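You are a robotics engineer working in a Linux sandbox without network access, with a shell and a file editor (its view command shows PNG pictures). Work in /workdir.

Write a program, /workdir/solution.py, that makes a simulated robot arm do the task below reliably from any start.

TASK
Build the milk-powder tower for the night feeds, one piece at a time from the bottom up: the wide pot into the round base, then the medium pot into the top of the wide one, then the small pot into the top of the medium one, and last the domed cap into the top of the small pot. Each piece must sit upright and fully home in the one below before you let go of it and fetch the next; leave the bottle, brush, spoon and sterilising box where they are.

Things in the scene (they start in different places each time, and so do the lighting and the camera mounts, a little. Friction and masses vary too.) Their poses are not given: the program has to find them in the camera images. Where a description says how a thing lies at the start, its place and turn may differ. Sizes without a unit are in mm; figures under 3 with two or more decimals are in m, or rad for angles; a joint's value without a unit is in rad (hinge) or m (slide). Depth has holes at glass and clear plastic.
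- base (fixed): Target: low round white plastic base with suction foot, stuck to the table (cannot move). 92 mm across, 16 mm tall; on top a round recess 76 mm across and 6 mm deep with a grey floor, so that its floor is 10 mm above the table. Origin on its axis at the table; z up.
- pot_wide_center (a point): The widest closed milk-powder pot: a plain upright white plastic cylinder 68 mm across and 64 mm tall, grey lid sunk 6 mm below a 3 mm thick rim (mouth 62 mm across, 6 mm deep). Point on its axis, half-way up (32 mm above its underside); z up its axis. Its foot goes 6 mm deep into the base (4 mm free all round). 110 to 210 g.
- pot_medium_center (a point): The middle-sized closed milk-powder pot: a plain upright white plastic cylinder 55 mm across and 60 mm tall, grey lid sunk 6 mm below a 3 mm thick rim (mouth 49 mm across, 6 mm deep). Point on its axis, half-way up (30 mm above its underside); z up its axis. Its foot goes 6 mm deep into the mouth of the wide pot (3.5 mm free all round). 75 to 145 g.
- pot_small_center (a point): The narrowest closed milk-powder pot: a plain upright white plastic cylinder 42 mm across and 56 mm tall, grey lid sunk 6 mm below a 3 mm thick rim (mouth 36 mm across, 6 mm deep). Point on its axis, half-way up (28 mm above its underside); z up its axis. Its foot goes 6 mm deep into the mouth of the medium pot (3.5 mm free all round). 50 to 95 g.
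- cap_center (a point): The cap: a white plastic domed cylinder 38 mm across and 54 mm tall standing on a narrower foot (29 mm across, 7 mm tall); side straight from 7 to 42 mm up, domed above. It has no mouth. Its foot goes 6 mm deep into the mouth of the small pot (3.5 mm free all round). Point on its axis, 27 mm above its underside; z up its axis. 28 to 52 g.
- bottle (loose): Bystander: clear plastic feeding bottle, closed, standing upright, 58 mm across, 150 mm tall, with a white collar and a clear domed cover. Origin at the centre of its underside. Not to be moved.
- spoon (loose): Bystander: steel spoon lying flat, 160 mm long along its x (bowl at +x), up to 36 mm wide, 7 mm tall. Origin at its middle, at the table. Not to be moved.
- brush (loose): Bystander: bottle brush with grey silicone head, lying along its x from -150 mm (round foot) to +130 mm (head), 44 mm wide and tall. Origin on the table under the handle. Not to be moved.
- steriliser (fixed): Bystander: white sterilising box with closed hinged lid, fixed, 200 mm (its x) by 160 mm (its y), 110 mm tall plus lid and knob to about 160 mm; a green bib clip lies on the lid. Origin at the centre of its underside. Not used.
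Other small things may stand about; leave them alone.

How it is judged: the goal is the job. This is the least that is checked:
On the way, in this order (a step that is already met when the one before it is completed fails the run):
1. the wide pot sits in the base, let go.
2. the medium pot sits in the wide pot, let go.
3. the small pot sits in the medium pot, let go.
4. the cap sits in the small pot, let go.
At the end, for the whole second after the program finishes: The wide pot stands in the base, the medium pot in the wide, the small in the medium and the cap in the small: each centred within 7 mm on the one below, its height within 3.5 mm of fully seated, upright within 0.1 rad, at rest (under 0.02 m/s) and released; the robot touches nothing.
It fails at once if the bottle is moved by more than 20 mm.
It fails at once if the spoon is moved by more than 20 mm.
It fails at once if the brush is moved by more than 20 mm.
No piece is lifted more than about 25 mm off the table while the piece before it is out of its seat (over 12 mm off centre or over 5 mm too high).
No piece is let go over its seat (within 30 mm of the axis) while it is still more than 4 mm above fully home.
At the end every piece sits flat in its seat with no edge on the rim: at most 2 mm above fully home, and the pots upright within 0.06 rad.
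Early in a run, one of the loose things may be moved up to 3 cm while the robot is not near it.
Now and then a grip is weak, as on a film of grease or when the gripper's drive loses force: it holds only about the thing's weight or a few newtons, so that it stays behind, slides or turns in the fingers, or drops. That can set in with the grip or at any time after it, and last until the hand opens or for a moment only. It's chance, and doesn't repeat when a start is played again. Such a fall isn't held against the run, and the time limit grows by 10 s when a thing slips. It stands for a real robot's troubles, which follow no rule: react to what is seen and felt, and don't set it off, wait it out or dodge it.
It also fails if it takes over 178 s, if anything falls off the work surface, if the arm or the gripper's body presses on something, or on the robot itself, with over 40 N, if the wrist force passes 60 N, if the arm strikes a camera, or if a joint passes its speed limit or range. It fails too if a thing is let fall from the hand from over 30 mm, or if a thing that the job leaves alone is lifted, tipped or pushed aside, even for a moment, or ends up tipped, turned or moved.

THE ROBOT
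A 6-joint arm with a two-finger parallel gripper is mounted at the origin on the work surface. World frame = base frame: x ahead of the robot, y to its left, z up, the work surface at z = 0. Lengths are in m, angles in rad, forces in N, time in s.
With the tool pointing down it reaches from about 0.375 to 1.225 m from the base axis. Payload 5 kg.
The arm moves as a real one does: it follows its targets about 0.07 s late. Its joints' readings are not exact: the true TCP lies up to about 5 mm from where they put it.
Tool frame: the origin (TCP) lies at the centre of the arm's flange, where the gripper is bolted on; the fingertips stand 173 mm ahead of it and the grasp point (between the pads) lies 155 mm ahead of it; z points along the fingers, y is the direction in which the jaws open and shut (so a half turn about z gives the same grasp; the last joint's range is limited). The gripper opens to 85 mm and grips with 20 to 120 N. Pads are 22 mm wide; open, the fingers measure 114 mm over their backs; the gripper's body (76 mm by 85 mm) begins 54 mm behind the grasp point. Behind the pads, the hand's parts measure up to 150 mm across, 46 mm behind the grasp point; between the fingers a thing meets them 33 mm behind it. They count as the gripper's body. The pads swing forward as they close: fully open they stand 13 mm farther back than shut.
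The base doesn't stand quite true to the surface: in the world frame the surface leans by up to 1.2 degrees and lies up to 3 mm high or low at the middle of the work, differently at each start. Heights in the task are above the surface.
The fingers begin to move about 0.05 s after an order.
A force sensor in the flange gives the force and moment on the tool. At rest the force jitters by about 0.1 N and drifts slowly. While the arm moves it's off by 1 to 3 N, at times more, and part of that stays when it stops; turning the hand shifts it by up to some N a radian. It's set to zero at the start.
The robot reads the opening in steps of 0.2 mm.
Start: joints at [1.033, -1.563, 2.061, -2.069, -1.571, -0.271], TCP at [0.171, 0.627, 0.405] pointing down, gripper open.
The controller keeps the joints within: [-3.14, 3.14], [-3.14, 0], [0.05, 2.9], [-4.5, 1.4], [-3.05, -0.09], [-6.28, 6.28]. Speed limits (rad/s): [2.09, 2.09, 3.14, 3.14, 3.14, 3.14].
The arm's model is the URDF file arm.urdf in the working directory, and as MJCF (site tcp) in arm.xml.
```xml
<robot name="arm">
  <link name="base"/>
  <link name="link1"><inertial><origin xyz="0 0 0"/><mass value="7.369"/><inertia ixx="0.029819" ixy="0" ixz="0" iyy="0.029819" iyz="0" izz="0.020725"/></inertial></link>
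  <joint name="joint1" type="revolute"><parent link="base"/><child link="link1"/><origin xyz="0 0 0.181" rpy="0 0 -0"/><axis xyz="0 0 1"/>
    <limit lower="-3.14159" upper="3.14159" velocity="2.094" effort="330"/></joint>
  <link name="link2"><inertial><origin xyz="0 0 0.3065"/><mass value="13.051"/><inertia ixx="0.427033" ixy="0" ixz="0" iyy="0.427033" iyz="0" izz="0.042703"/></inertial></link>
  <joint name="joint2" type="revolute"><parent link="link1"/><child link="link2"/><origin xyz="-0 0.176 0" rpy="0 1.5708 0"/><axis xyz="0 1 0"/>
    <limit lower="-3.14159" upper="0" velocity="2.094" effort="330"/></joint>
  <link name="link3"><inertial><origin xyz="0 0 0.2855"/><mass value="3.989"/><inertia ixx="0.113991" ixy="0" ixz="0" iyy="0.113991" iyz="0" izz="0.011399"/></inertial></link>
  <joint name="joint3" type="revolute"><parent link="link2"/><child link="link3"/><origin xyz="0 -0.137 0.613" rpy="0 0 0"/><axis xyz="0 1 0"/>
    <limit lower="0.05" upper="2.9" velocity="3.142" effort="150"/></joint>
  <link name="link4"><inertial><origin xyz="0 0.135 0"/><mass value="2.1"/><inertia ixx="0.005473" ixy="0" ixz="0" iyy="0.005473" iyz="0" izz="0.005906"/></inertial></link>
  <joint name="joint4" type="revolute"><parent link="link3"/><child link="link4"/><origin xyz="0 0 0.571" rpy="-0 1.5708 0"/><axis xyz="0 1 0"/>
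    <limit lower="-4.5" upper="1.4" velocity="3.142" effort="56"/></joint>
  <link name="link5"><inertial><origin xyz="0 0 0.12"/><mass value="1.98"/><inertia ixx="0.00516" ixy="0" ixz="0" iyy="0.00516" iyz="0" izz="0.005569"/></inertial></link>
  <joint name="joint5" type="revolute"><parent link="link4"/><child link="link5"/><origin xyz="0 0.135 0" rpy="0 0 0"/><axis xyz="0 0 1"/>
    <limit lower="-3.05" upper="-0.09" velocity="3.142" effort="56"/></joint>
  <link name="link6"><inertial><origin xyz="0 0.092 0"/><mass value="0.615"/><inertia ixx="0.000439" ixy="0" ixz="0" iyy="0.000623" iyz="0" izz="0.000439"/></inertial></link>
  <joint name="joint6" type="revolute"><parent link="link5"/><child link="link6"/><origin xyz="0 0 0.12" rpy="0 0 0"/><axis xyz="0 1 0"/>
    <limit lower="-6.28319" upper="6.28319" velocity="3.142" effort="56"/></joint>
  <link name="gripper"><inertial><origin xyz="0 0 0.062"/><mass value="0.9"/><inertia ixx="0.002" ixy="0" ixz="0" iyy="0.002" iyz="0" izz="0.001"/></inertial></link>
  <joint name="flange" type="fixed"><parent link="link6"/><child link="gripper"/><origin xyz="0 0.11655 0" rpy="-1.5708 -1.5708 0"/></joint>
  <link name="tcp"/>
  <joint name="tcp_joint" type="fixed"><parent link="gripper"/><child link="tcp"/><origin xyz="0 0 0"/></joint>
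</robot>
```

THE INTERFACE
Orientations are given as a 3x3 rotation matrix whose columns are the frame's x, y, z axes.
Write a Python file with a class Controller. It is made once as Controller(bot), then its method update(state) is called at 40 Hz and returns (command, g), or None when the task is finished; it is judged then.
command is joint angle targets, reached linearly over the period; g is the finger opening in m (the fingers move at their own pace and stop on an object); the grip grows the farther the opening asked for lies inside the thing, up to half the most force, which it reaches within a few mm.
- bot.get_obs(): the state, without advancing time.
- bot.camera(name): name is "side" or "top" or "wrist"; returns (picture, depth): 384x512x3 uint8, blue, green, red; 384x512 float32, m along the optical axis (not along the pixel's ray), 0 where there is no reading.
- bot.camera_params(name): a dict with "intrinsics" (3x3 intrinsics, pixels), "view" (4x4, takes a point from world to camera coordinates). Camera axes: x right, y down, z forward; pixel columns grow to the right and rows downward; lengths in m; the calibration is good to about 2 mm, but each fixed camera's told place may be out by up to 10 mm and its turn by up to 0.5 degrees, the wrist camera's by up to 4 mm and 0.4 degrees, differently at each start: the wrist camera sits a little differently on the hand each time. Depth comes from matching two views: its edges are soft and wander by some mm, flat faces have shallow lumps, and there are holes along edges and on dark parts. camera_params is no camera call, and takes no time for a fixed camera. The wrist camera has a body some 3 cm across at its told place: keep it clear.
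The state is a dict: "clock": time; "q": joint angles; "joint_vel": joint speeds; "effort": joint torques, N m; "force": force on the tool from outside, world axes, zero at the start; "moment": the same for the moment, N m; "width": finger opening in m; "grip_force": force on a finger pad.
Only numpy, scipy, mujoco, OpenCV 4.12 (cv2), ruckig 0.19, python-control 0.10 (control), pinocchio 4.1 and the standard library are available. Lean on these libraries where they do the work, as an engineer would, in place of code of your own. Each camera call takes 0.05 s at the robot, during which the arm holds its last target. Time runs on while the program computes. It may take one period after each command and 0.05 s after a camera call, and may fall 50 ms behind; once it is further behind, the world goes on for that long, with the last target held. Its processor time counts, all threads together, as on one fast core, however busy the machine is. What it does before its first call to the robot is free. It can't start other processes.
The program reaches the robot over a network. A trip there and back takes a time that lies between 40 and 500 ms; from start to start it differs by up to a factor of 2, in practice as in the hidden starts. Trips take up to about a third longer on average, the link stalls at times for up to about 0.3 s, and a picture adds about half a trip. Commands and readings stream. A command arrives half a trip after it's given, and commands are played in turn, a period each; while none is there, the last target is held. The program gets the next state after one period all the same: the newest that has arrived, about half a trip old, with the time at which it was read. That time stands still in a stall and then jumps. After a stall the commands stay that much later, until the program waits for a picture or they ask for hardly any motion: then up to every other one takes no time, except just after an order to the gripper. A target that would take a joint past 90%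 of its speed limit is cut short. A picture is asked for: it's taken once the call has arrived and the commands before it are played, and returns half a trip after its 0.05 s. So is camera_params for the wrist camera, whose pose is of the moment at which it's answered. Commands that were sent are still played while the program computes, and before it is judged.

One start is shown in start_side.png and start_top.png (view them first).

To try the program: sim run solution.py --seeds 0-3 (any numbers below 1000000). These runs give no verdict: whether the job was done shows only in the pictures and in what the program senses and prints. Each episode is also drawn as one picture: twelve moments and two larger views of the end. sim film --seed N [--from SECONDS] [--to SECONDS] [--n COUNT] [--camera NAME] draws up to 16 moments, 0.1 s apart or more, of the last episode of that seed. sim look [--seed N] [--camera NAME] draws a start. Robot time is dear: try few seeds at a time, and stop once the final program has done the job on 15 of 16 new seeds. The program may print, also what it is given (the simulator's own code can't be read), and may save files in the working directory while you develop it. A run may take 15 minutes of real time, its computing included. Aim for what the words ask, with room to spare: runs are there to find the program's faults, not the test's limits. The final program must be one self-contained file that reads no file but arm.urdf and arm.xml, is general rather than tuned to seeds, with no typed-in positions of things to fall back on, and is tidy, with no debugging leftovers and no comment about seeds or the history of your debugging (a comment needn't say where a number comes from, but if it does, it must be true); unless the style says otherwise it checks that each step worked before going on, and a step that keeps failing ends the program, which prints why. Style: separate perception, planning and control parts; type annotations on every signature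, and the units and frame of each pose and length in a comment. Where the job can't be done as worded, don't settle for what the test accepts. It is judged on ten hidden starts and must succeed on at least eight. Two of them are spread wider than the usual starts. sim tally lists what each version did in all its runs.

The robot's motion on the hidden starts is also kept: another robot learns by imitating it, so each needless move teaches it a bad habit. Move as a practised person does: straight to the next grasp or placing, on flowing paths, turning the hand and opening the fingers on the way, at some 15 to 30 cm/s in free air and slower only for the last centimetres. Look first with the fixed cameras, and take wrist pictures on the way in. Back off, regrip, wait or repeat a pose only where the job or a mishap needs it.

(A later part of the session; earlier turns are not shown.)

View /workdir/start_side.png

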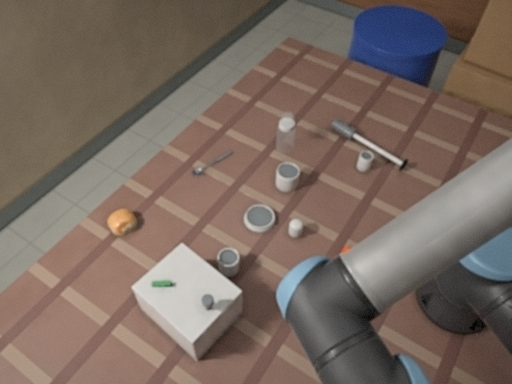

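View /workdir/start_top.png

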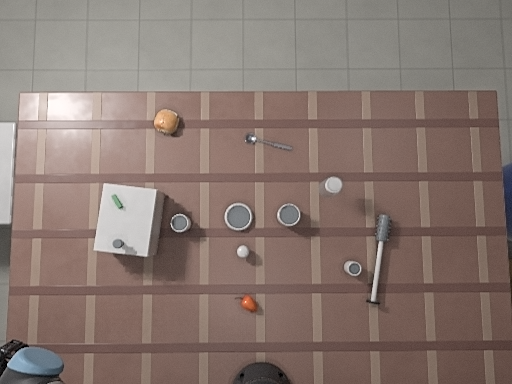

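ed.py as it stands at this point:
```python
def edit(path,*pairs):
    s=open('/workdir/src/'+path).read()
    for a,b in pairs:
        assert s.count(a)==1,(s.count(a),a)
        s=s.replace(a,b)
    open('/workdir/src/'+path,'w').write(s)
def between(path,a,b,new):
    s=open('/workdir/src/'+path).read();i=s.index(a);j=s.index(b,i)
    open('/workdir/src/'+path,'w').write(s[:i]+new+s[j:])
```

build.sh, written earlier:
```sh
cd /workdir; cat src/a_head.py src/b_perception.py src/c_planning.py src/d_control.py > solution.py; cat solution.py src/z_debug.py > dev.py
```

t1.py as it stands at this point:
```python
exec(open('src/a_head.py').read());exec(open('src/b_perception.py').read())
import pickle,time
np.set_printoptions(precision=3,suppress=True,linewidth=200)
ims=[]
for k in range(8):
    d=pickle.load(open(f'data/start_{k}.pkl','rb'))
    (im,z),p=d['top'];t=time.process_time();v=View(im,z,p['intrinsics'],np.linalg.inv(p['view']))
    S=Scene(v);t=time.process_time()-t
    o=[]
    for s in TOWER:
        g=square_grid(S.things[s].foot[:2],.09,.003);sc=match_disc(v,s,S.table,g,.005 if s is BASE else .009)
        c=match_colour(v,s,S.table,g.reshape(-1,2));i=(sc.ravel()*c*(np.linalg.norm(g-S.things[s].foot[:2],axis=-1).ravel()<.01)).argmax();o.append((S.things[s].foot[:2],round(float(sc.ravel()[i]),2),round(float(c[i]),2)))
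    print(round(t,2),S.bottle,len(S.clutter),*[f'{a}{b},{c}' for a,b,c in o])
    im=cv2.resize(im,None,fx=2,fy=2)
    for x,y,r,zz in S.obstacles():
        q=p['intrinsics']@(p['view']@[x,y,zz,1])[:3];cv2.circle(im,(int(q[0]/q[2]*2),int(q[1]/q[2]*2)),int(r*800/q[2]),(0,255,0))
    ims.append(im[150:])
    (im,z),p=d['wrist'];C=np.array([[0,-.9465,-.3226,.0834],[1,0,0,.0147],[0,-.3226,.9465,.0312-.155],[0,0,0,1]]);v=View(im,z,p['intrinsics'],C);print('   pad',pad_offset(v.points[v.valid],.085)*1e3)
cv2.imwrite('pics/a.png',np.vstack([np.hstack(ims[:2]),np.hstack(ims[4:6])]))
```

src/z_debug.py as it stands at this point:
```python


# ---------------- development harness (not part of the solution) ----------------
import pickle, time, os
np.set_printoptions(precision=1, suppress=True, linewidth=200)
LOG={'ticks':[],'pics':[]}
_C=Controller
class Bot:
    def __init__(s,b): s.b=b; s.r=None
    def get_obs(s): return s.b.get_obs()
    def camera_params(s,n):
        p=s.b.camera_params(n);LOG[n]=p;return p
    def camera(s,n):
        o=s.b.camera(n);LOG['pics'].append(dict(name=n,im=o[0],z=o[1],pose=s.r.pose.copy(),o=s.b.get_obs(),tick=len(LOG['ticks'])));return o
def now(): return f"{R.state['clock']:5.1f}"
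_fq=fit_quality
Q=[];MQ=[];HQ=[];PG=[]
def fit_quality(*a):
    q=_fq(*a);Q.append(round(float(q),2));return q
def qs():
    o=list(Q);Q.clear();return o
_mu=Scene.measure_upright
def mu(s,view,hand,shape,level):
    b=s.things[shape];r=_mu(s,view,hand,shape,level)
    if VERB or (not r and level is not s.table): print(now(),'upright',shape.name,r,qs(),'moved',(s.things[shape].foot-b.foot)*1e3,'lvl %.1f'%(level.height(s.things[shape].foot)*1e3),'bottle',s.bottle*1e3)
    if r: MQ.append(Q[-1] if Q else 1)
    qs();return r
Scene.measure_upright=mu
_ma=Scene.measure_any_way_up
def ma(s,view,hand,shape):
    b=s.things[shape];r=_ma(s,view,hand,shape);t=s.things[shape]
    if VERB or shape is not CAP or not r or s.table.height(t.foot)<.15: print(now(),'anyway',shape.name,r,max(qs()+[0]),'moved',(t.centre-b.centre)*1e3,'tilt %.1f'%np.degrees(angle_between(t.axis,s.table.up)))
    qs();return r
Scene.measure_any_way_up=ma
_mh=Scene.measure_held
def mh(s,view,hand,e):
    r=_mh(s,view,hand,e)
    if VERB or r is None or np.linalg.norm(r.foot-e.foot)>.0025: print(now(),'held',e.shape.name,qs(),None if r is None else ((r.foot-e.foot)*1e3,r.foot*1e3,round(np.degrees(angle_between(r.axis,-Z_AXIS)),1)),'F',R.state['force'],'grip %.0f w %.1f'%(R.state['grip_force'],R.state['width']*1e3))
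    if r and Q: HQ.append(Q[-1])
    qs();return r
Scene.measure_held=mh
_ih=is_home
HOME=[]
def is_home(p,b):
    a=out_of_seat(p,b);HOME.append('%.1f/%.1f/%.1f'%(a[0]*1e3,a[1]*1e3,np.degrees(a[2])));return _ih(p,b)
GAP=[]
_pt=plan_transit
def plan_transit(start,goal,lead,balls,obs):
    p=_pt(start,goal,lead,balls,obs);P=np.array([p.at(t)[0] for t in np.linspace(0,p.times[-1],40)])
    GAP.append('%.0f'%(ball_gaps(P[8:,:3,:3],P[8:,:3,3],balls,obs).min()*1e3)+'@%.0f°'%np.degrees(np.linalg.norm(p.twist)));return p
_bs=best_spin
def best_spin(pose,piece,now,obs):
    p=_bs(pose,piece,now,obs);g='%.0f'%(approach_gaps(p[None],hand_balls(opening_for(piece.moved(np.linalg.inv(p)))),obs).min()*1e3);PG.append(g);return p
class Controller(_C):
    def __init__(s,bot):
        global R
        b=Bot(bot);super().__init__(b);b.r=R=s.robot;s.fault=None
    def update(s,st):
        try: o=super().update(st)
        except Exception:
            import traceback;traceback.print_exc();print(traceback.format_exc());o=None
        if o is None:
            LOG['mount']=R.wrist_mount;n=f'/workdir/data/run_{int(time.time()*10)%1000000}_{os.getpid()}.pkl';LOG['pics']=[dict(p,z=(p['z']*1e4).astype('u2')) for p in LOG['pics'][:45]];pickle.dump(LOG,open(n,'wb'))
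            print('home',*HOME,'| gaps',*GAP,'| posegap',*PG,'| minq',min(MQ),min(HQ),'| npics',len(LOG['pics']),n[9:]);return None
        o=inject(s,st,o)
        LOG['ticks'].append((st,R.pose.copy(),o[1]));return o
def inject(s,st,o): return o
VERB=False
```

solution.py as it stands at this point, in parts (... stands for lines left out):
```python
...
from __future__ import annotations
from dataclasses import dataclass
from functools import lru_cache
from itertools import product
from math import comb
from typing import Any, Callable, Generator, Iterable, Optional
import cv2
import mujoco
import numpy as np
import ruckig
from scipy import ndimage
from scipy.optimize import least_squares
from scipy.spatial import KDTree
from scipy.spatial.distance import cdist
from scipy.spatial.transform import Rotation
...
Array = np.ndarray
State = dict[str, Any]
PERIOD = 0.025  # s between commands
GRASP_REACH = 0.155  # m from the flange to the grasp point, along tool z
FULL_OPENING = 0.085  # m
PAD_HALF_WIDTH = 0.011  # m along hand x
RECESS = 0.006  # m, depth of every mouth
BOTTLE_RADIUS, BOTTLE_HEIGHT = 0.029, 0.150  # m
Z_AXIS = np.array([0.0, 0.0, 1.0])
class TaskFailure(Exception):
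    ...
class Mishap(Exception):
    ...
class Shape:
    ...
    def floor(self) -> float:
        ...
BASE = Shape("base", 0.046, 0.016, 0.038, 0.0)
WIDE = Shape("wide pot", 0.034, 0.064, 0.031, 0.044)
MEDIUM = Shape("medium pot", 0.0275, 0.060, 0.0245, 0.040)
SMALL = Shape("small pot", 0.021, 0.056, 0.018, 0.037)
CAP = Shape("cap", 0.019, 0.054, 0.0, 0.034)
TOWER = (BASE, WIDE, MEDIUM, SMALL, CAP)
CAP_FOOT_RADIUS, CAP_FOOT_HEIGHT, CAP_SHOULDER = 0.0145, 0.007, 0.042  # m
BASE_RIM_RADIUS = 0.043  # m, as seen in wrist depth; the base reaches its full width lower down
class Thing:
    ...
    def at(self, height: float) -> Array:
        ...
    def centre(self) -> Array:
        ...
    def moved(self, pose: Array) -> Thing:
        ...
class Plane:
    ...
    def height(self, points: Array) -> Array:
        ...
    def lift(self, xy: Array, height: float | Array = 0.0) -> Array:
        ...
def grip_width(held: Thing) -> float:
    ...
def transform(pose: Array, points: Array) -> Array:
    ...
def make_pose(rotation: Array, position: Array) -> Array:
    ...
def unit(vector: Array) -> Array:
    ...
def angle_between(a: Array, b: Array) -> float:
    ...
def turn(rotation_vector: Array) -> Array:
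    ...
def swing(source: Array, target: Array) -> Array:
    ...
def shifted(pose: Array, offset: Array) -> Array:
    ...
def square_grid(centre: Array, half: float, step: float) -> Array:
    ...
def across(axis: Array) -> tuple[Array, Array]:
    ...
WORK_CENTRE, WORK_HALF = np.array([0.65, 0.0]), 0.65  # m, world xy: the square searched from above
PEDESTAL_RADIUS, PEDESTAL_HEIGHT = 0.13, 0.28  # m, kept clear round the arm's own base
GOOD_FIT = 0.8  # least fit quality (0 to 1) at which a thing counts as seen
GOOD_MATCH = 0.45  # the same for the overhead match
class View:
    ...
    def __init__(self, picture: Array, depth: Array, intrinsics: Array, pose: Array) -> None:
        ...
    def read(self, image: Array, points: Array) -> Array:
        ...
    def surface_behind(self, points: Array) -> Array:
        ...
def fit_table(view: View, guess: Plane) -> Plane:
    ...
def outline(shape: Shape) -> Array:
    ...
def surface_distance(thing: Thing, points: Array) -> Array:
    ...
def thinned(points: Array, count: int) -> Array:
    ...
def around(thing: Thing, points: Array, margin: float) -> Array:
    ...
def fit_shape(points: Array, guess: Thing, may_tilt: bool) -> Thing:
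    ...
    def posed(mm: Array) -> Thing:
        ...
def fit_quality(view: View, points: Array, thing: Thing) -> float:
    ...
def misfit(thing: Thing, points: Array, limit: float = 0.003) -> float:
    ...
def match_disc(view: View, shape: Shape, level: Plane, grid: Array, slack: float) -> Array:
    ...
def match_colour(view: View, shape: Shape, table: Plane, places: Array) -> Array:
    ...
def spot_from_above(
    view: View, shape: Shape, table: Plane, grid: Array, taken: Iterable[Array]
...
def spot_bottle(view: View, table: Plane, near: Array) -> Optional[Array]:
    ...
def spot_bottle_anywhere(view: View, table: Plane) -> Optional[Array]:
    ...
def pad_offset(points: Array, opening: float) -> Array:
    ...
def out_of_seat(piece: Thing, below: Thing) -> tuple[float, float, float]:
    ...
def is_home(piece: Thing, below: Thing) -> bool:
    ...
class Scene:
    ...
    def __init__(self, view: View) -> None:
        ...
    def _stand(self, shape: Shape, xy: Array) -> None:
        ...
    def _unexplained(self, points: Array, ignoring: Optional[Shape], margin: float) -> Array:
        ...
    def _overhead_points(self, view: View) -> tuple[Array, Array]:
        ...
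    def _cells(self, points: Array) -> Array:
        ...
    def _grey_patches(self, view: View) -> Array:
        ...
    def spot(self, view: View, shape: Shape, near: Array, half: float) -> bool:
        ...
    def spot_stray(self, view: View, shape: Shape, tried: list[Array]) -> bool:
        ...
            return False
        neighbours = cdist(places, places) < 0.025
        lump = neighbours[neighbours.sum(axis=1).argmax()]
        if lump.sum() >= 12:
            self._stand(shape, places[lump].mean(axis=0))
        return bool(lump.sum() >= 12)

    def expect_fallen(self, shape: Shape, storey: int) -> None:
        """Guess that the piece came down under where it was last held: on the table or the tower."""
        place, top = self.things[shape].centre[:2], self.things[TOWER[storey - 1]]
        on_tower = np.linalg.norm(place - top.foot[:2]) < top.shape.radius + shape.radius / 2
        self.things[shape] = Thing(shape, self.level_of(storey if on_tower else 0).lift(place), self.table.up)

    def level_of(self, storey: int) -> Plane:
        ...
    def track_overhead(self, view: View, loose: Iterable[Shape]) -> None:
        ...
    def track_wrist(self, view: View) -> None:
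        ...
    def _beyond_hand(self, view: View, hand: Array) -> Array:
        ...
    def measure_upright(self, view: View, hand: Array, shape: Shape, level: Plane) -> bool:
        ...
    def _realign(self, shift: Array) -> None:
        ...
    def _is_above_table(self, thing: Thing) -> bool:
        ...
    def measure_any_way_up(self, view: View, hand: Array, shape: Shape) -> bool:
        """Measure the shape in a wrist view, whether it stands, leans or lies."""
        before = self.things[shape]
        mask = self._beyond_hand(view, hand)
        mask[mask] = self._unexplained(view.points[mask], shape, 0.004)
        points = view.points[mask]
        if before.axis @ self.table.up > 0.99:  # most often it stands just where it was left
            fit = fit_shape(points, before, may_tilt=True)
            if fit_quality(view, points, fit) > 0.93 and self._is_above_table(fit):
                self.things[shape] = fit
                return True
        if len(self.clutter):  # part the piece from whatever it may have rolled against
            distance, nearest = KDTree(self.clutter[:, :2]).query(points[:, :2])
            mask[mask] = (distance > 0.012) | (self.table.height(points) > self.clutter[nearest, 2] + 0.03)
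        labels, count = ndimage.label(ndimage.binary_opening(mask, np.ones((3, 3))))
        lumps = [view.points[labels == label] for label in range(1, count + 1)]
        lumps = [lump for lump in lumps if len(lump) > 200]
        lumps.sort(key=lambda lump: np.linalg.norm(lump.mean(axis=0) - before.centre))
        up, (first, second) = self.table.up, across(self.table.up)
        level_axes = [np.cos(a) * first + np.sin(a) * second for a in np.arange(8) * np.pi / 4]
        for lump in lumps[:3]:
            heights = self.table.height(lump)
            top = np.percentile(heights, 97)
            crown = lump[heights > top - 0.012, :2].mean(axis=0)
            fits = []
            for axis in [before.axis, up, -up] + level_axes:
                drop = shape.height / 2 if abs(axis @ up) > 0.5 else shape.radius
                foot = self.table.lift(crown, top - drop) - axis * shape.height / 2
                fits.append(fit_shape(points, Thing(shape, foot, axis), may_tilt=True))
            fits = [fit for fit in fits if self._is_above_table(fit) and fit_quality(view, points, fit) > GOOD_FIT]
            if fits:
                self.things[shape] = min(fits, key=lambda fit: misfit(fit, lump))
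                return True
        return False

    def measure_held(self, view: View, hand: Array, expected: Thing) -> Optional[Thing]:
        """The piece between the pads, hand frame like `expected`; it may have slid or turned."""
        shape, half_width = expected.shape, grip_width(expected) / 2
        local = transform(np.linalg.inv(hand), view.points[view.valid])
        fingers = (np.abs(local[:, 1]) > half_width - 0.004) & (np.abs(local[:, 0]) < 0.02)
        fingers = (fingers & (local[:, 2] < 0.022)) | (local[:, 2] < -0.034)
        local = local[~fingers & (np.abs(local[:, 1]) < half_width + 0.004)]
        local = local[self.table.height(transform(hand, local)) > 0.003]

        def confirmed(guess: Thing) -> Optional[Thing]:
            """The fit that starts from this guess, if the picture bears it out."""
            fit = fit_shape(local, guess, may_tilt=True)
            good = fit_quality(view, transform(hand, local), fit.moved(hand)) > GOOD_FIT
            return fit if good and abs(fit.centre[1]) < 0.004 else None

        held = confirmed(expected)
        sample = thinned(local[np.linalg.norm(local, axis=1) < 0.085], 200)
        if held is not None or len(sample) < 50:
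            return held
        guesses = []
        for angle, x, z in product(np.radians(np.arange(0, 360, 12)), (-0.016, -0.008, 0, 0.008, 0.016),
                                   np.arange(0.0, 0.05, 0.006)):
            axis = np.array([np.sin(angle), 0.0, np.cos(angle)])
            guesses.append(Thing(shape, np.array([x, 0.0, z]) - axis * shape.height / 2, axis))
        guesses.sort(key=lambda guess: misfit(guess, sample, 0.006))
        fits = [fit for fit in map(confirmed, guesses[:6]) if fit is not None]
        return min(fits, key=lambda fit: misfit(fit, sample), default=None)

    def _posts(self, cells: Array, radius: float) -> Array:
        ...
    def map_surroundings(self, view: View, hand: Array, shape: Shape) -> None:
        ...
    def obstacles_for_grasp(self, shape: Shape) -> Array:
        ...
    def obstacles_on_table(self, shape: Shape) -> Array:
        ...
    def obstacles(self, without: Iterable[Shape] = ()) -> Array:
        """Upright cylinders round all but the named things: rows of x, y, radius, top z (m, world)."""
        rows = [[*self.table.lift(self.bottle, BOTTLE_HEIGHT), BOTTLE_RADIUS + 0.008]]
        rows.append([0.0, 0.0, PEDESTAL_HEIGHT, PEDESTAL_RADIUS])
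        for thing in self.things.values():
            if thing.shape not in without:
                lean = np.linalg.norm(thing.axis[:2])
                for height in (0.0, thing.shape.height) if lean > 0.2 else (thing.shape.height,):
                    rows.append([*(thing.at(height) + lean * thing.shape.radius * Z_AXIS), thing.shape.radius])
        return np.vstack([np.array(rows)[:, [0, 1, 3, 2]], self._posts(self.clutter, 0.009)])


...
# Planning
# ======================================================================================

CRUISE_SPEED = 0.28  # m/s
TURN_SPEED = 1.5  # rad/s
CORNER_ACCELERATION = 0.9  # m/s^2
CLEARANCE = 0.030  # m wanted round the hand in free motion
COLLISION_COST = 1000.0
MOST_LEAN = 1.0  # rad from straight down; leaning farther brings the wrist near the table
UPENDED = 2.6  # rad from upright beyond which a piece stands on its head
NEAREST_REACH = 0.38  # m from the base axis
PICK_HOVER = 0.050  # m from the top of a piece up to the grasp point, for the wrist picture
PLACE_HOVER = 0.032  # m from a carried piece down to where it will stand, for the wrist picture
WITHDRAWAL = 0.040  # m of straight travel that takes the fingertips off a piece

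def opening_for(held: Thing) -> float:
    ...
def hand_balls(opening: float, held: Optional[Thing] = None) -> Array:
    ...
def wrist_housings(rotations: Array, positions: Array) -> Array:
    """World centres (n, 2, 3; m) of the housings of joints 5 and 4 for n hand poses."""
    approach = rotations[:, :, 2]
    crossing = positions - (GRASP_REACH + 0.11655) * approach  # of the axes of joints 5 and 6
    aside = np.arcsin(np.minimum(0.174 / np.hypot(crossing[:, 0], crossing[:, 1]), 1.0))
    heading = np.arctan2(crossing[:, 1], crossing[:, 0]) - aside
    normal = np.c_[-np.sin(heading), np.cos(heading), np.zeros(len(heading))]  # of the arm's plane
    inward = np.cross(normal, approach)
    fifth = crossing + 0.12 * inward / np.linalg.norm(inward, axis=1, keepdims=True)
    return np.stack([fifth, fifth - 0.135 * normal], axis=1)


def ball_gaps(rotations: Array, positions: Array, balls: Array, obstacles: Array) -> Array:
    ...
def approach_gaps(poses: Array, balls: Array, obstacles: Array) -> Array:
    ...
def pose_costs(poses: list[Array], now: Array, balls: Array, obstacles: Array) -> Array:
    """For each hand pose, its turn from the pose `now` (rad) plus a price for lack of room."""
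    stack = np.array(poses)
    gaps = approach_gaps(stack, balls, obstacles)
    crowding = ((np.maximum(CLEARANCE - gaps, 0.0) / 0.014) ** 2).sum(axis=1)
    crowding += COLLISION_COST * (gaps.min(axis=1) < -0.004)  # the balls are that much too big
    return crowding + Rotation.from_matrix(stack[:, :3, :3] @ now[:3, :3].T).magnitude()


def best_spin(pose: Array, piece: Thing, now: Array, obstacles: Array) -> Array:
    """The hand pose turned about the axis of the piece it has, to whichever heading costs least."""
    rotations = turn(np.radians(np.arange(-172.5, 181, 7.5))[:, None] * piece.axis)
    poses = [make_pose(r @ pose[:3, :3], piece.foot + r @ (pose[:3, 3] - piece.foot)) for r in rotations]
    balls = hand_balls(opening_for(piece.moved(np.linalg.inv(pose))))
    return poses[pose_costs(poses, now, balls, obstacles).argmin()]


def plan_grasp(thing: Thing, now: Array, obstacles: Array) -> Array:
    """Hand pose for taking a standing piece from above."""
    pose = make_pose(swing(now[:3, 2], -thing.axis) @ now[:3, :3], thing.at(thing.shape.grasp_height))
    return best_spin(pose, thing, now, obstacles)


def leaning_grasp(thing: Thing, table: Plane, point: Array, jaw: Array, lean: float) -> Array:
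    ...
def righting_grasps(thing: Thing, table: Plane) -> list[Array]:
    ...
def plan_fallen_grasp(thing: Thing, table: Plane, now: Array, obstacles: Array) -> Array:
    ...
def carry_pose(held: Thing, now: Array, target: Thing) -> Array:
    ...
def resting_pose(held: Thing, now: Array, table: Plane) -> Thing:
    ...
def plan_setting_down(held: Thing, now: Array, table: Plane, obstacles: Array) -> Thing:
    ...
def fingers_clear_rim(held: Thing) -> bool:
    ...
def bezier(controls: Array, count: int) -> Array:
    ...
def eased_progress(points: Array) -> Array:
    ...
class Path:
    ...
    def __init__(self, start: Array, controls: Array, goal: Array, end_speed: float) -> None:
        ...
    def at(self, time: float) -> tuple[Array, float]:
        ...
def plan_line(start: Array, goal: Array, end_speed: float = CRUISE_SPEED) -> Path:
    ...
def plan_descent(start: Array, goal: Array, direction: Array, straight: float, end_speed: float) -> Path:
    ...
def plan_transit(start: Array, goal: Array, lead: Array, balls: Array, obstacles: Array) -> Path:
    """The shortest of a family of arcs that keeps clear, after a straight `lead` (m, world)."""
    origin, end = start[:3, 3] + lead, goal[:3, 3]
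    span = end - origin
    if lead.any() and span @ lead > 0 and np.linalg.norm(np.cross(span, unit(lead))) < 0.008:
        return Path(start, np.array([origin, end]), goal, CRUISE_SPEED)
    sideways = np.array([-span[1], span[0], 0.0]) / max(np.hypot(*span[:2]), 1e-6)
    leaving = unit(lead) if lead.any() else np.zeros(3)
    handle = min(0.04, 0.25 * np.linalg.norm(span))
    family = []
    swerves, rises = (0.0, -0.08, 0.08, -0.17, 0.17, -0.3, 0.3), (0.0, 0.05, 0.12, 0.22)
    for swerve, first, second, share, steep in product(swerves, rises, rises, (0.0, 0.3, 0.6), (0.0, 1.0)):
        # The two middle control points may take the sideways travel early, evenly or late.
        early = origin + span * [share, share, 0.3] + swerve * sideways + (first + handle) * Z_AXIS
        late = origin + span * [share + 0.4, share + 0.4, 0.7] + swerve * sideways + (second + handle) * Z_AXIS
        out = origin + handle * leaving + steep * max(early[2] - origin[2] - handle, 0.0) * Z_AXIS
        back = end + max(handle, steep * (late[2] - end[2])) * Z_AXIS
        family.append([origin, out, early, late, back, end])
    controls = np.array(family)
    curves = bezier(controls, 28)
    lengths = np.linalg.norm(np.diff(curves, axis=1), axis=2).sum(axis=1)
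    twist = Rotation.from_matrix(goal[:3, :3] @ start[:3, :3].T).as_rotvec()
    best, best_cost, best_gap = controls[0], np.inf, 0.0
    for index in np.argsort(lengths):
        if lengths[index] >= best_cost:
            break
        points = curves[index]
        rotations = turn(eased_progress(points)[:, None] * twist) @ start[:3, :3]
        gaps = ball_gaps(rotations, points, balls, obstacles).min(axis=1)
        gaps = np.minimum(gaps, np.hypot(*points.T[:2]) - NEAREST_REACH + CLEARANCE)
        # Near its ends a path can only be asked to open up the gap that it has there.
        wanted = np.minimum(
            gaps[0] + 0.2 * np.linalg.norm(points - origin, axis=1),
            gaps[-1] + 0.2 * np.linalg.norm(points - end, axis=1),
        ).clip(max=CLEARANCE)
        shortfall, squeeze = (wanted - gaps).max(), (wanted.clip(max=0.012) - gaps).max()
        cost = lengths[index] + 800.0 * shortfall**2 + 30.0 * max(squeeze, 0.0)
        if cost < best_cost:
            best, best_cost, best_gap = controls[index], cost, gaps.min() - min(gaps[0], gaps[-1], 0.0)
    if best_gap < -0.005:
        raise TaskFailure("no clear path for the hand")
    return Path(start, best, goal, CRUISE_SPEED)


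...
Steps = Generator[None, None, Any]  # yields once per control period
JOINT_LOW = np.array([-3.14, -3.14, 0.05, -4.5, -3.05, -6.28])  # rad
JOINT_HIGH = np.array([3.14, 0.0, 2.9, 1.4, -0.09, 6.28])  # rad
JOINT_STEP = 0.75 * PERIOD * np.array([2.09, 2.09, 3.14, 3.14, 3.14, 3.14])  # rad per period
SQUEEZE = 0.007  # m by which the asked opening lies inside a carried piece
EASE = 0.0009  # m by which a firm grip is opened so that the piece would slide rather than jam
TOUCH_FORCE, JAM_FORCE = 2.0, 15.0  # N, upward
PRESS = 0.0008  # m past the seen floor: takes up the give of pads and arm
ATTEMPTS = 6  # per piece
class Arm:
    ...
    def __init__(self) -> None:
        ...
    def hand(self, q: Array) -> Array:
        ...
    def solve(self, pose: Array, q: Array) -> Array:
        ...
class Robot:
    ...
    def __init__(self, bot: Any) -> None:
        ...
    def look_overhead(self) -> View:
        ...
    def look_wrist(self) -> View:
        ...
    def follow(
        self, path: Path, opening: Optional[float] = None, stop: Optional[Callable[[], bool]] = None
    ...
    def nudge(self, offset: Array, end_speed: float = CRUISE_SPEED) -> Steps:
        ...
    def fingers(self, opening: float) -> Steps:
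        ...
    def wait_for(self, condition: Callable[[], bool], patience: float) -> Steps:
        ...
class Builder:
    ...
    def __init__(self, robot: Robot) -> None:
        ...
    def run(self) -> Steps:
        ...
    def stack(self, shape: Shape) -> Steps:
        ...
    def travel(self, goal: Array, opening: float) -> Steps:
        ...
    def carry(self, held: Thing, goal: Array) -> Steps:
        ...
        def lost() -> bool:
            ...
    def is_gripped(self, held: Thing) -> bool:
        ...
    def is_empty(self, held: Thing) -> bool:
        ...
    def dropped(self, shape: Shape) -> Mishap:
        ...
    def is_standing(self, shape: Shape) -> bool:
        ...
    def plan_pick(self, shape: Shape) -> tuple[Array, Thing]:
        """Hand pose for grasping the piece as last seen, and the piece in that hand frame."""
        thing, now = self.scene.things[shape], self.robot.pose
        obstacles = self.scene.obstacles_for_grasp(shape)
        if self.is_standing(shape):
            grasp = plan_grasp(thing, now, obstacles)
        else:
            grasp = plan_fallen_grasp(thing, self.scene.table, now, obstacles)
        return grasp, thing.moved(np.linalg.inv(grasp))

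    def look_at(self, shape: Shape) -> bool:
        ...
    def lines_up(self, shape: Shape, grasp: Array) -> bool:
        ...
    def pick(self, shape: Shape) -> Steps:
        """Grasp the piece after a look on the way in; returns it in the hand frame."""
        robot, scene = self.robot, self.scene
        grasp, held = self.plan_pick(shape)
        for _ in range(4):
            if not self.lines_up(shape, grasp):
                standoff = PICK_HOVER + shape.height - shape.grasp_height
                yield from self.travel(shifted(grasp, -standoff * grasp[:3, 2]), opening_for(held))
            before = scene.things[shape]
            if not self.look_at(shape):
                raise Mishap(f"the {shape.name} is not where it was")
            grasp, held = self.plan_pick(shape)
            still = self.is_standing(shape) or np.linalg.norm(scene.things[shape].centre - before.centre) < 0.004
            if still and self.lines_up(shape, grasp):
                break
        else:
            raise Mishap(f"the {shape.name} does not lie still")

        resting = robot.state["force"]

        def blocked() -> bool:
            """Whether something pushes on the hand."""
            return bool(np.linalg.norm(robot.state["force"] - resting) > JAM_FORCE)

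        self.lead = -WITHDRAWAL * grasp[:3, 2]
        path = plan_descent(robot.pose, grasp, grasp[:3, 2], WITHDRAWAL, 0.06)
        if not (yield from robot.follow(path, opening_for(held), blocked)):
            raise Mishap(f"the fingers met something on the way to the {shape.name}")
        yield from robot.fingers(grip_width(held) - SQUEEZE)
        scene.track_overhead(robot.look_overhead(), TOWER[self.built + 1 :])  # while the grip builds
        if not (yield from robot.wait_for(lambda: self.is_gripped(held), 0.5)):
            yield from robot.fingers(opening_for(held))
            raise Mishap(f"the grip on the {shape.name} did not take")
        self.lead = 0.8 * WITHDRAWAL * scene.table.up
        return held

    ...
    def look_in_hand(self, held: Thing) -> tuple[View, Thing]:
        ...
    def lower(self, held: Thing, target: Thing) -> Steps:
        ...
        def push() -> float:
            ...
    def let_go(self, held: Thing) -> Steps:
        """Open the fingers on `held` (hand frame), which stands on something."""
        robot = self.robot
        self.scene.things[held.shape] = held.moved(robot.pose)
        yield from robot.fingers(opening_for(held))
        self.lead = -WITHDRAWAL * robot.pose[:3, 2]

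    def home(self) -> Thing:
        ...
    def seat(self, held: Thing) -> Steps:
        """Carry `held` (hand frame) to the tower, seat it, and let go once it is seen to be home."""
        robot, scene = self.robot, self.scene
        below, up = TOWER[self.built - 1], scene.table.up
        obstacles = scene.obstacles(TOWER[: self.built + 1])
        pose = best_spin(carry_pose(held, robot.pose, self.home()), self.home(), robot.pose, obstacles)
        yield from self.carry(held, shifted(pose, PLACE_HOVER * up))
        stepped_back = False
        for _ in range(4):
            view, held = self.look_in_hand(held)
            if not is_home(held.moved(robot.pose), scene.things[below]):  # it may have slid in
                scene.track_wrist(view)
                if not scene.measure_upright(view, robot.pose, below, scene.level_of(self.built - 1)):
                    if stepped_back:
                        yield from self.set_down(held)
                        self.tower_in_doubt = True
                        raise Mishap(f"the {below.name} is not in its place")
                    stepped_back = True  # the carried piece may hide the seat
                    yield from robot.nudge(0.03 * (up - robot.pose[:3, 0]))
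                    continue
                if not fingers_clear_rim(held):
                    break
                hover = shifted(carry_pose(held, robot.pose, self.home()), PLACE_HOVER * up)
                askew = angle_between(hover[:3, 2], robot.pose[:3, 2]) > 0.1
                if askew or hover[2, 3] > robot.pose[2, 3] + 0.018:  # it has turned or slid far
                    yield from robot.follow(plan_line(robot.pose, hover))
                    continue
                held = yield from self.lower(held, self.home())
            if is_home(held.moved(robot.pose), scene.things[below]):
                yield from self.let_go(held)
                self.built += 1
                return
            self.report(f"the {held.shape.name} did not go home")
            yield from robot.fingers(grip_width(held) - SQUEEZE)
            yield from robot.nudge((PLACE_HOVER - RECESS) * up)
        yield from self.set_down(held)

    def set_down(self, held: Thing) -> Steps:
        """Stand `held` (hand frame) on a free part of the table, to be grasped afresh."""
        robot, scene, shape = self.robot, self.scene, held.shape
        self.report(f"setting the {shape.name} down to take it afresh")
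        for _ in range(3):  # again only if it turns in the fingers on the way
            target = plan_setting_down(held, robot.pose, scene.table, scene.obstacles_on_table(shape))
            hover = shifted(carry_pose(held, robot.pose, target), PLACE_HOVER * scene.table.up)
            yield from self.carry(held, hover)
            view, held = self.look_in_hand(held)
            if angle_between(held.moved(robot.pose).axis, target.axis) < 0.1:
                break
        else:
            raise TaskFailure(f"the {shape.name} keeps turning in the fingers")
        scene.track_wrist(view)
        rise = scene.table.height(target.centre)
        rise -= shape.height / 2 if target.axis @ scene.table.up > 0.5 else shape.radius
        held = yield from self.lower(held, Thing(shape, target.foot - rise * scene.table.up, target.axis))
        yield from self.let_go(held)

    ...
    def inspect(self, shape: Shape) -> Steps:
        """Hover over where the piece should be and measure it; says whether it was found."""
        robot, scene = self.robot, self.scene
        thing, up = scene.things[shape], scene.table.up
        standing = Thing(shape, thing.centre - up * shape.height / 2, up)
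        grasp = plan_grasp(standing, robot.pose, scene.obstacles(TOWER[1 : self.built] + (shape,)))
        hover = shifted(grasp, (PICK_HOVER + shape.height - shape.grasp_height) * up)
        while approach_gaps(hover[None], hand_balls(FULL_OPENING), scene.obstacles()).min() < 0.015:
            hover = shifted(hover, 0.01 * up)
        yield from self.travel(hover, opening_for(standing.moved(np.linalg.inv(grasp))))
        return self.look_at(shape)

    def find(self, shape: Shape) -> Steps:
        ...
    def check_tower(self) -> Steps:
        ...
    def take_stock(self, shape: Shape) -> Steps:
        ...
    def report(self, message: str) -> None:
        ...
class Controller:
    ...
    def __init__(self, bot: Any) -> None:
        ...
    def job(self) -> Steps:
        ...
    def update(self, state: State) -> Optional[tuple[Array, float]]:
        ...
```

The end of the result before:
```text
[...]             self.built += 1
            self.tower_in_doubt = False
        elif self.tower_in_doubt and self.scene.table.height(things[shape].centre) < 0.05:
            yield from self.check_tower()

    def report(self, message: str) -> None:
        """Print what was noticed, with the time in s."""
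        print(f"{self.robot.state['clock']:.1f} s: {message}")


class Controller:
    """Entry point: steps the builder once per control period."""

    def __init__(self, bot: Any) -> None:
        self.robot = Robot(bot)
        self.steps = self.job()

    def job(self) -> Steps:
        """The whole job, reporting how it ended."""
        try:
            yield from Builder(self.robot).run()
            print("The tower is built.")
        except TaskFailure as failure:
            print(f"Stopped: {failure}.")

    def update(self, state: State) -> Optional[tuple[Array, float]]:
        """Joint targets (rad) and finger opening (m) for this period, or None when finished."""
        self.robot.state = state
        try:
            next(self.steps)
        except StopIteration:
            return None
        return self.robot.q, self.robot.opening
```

```bash
cd /workdir; python - <<'E'
from ed import *
P='b_perception.py';Q='c_planning.py';C='d_control.py'
edit(P,("""            fits = [fit for fit in fits if self._is_above_table(fit) and fit_quality(view, points, fit) > GOOD_FIT]
""","""            fits = [fit for fit in fits if self._is_above_table(fit)]
            fits = [fit for fit in fits if fit_quality(view, points, fit) > GOOD_FIT]
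"""),
("""                    rows.append([*(thing.at(height) + lean * thing.shape.radius * Z_AXIS), thing.shape.radius])
""","""                    top = thing.at(height) + lean * thing.shape.radius * Z_AXIS
                    rows.append([*top, thing.shape.radius])
"""),
("    def expect_fallen(",'''    def relocate(self, thing: Thing) -> None:
        """Note a piece's new place (world frame); what stood round the old one no longer counts."""
        self.things[thing.shape] = thing
        self.surroundings.pop(thing.shape, None)

    def expect_fallen('''),
("self.things[shape] = Thing(shape, self.level_of(storey if on_tower else 0).lift(place), self.table.up)","self.relocate(Thing(shape, self.level_of(storey if on_tower else 0).lift(place), self.table.up))"),
("""        for angle, x, z in product(np.radians(np.arange(0, 360, 12)), (-0.016, -0.008, 0, 0.008, 0.016),
                                   np.arange(0.0, 0.05, 0.006)):
""","""        turns, slides = np.radians(np.arange(0, 360, 12)), np.arange(0.0, 0.05, 0.006)
        for angle, x, z in product(turns, np.linspace(-0.016, 0.016, 5), slides):
"""))
edit(Q,("""        early = origin + span * [share, share, 0.3] + swerve * sideways + (first + handle) * Z_AXIS
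        late = origin + span * [share + 0.4, share + 0.4, 0.7] + swerve * sideways + (second + handle) * Z_AXIS
""","""        bulge = origin + swerve * sideways + handle * Z_AXIS
        early = bulge + span * [share, share, 0.3] + first * Z_AXIS
        late = bulge + span * [share + 0.4, share + 0.4, 0.7] + second * Z_AXIS
"""),
('''def best_spin(pose: Array, piece: Thing, now: Array, obstacles: Array) -> Array:
    """The hand pose turned about the axis of the piece it has, to whichever heading costs least."""
    rotations = turn(np.radians(np.arange(-172.5, 181, 7.5))[:, None] * piece.axis)
''','''def best_spin(pose: Array, piece: Thing, now: Array, last_joint: float, obstacles: Array) -> Array:
    """The hand pose turned about the upright piece's axis to whichever heading costs least.

    `now` is the present hand pose and `last_joint` the angle (rad) of joint 6 in it.
    """
    spins = np.radians(np.arange(-172.5, 181, 7.5))
    rotations = turn(spins[np.abs(last_joint - spins) < MOST_WINDING, None] * piece.axis)
'''),
("def plan_grasp(thing: Thing, now: Array, obstacles: Array)","def plan_grasp(thing: Thing, now: Array, last_joint: float, obstacles: Array)"),
('"""Hand pose for taking a standing piece from above."""','"""Hand pose for taking a standing piece from above; arguments as for `best_spin`."""'),
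("best_spin(pose, thing, now, obstacles)","best_spin(pose, thing, now, last_joint, obstacles)"),
("COLLISION_COST = 1000.0\n","COLLISION_COST = 1000.0  # outweighs any turn and any crowding\nMOST_WINDING = 4.5  # rad of joint 6, leaving room for what the base joint's swing adds\n"),
("# the balls are that much too big","# the balls are drawn generously"),
('''of joints 5 and 4 for n hand poses."""''','''of joints 5 and 4 for n hand poses.

    The lengths are the link offsets in arm.urdf.
    """'''))
edit(C,("plan_grasp(thing, now, obstacles)","plan_grasp(thing, now, self.robot.q[5], obstacles)"),
("""        pose = best_spin(carry_pose(held, robot.pose, self.home()), self.home(), robot.pose, obstacles)
""","""        pose = carry_pose(held, robot.pose, self.home())
        pose = best_spin(pose, self.home(), robot.pose, robot.q[5], obstacles)
"""),
("""        grasp = plan_grasp(standing, robot.pose, scene.obstacles(TOWER[1 : self.built] + (shape,)))
""","""        obstacles = scene.obstacles(TOWER[1 : self.built] + (shape,))
        grasp = plan_grasp(standing, robot.pose, robot.q[5], obstacles)
"""),
("""            still = self.is_standing(shape) or np.linalg.norm(scene.things[shape].centre - before.centre) < 0.004
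            if still and self.lines_up(shape, grasp):""","""            rolling = np.linalg.norm(scene.things[shape].centre - before.centre) > 0.004
            if (self.is_standing(shape) or not rolling) and self.lines_up(shape, grasp):"""),
("self.scene.things[held.shape] = held.moved(robot.pose)","self.scene.relocate(held.moved(robot.pose))"),
('"""Stand `held` (hand frame) on a free part','"""Put `held` (hand frame) on a free part'))
s=open('src/z_debug.py').read().replace("def best_spin(pose,piece,now,obs):","def best_spin(pose,piece,now,j,obs):").replace("_bs(pose,piece,now,obs)","_bs(pose,piece,now,j,obs)");open('src/z_debug.py','w').write(s)
E
sh build.sh; python -m pyflakes solution.py; awk 'length>110' solution.py; sim run solution.py --seeds 100-107
```

```text
seed 100: ran (36.07 s, 1.03 s of it while the program computed)
  peaks (forces smoothed over 0.04 s; joint_speed as a share of its limit): {'wrist_N': 13.73, 'joint_speed': 0.24}
  printed:
    The tower is built.
seed 101: ran (38.26 s, 1.09 s of it while the program computed)
  peaks (forces smoothed over 0.04 s; joint_speed as a share of its limit): {'wrist_N': 17.66, 'joint_speed': 0.51}
  printed:
    The tower is built.
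seed 102: ran (33.49 s, 0.72 s of it while the program computed)
  peaks (forces smoothed over 0.04 s; joint_speed as a share of its limit): {'wrist_N': 12.99, 'joint_speed': 0.39}
  printed:
    The tower is built.
seed 103: ran (39.26 s, 1.4 s of it while the program computed)
  peaks (forces smoothed over 0.04 s; joint_speed as a share of its limit): {'wrist_N': 18.65, 'joint_speed': 0.55}
  printed:
    The tower is built.
seed 104: ran (34.63 s, 1.08 s of it while the program computed)
  peaks (forces smoothed over 0.04 s; joint_speed as a share of its limit): {'wrist_N': 16.87, 'joint_speed': 0.3}
  printed:
    The tower is built.
seed 105: ran (39.26 s, 0.44 s of it while the program computed)
  peaks (forces smoothed over 0.04 s; joint_speed as a share of its limit): {'wrist_N': 14.04, 'joint_speed': 0.54}
  printed:
    7.2 s: the wide pot slipped out of the fingers
    The tower is built.
seed 106: ran (35.16 s, 0.67 s of it while the program computed)
  peaks (forces smoothed over 0.04 s; joint_speed as a share of its limit): {'wrist_N': 19.27, 'joint_speed': 0.35}
  printed:
    The tower is built.
seed 107: ran (39.62 s, 0.68 s of it while the program computed)
  peaks (forces smoothed over 0.04 s; joint_speed as a share of its limit): {'wrist_N': 20.4, 'joint_speed': 0.49}
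  printed:
    30.4 s: the cap slipped out of the fingers
    The tower is built.
seed 100 drawn, picture: /workdir/pics/film_40_100.png
seed 101 drawn, picture: /workdir/pics/film_40_101.png
seed 102 drawn, picture: /workdir/pics/film_40_102.png
seed 103 drawn, picture: /workdir/pics/film_40_103.png
seed 104 drawn, picture: /workdir/pics/film_40_104.png
seed 105 drawn, picture: /workdir/pics/film_40_105.png
seed 106 drawn, picture: /workdir/pics/film_40_106.png
seed 107 drawn, picture: /workdir/pics/film_40_107.png
8 run
```

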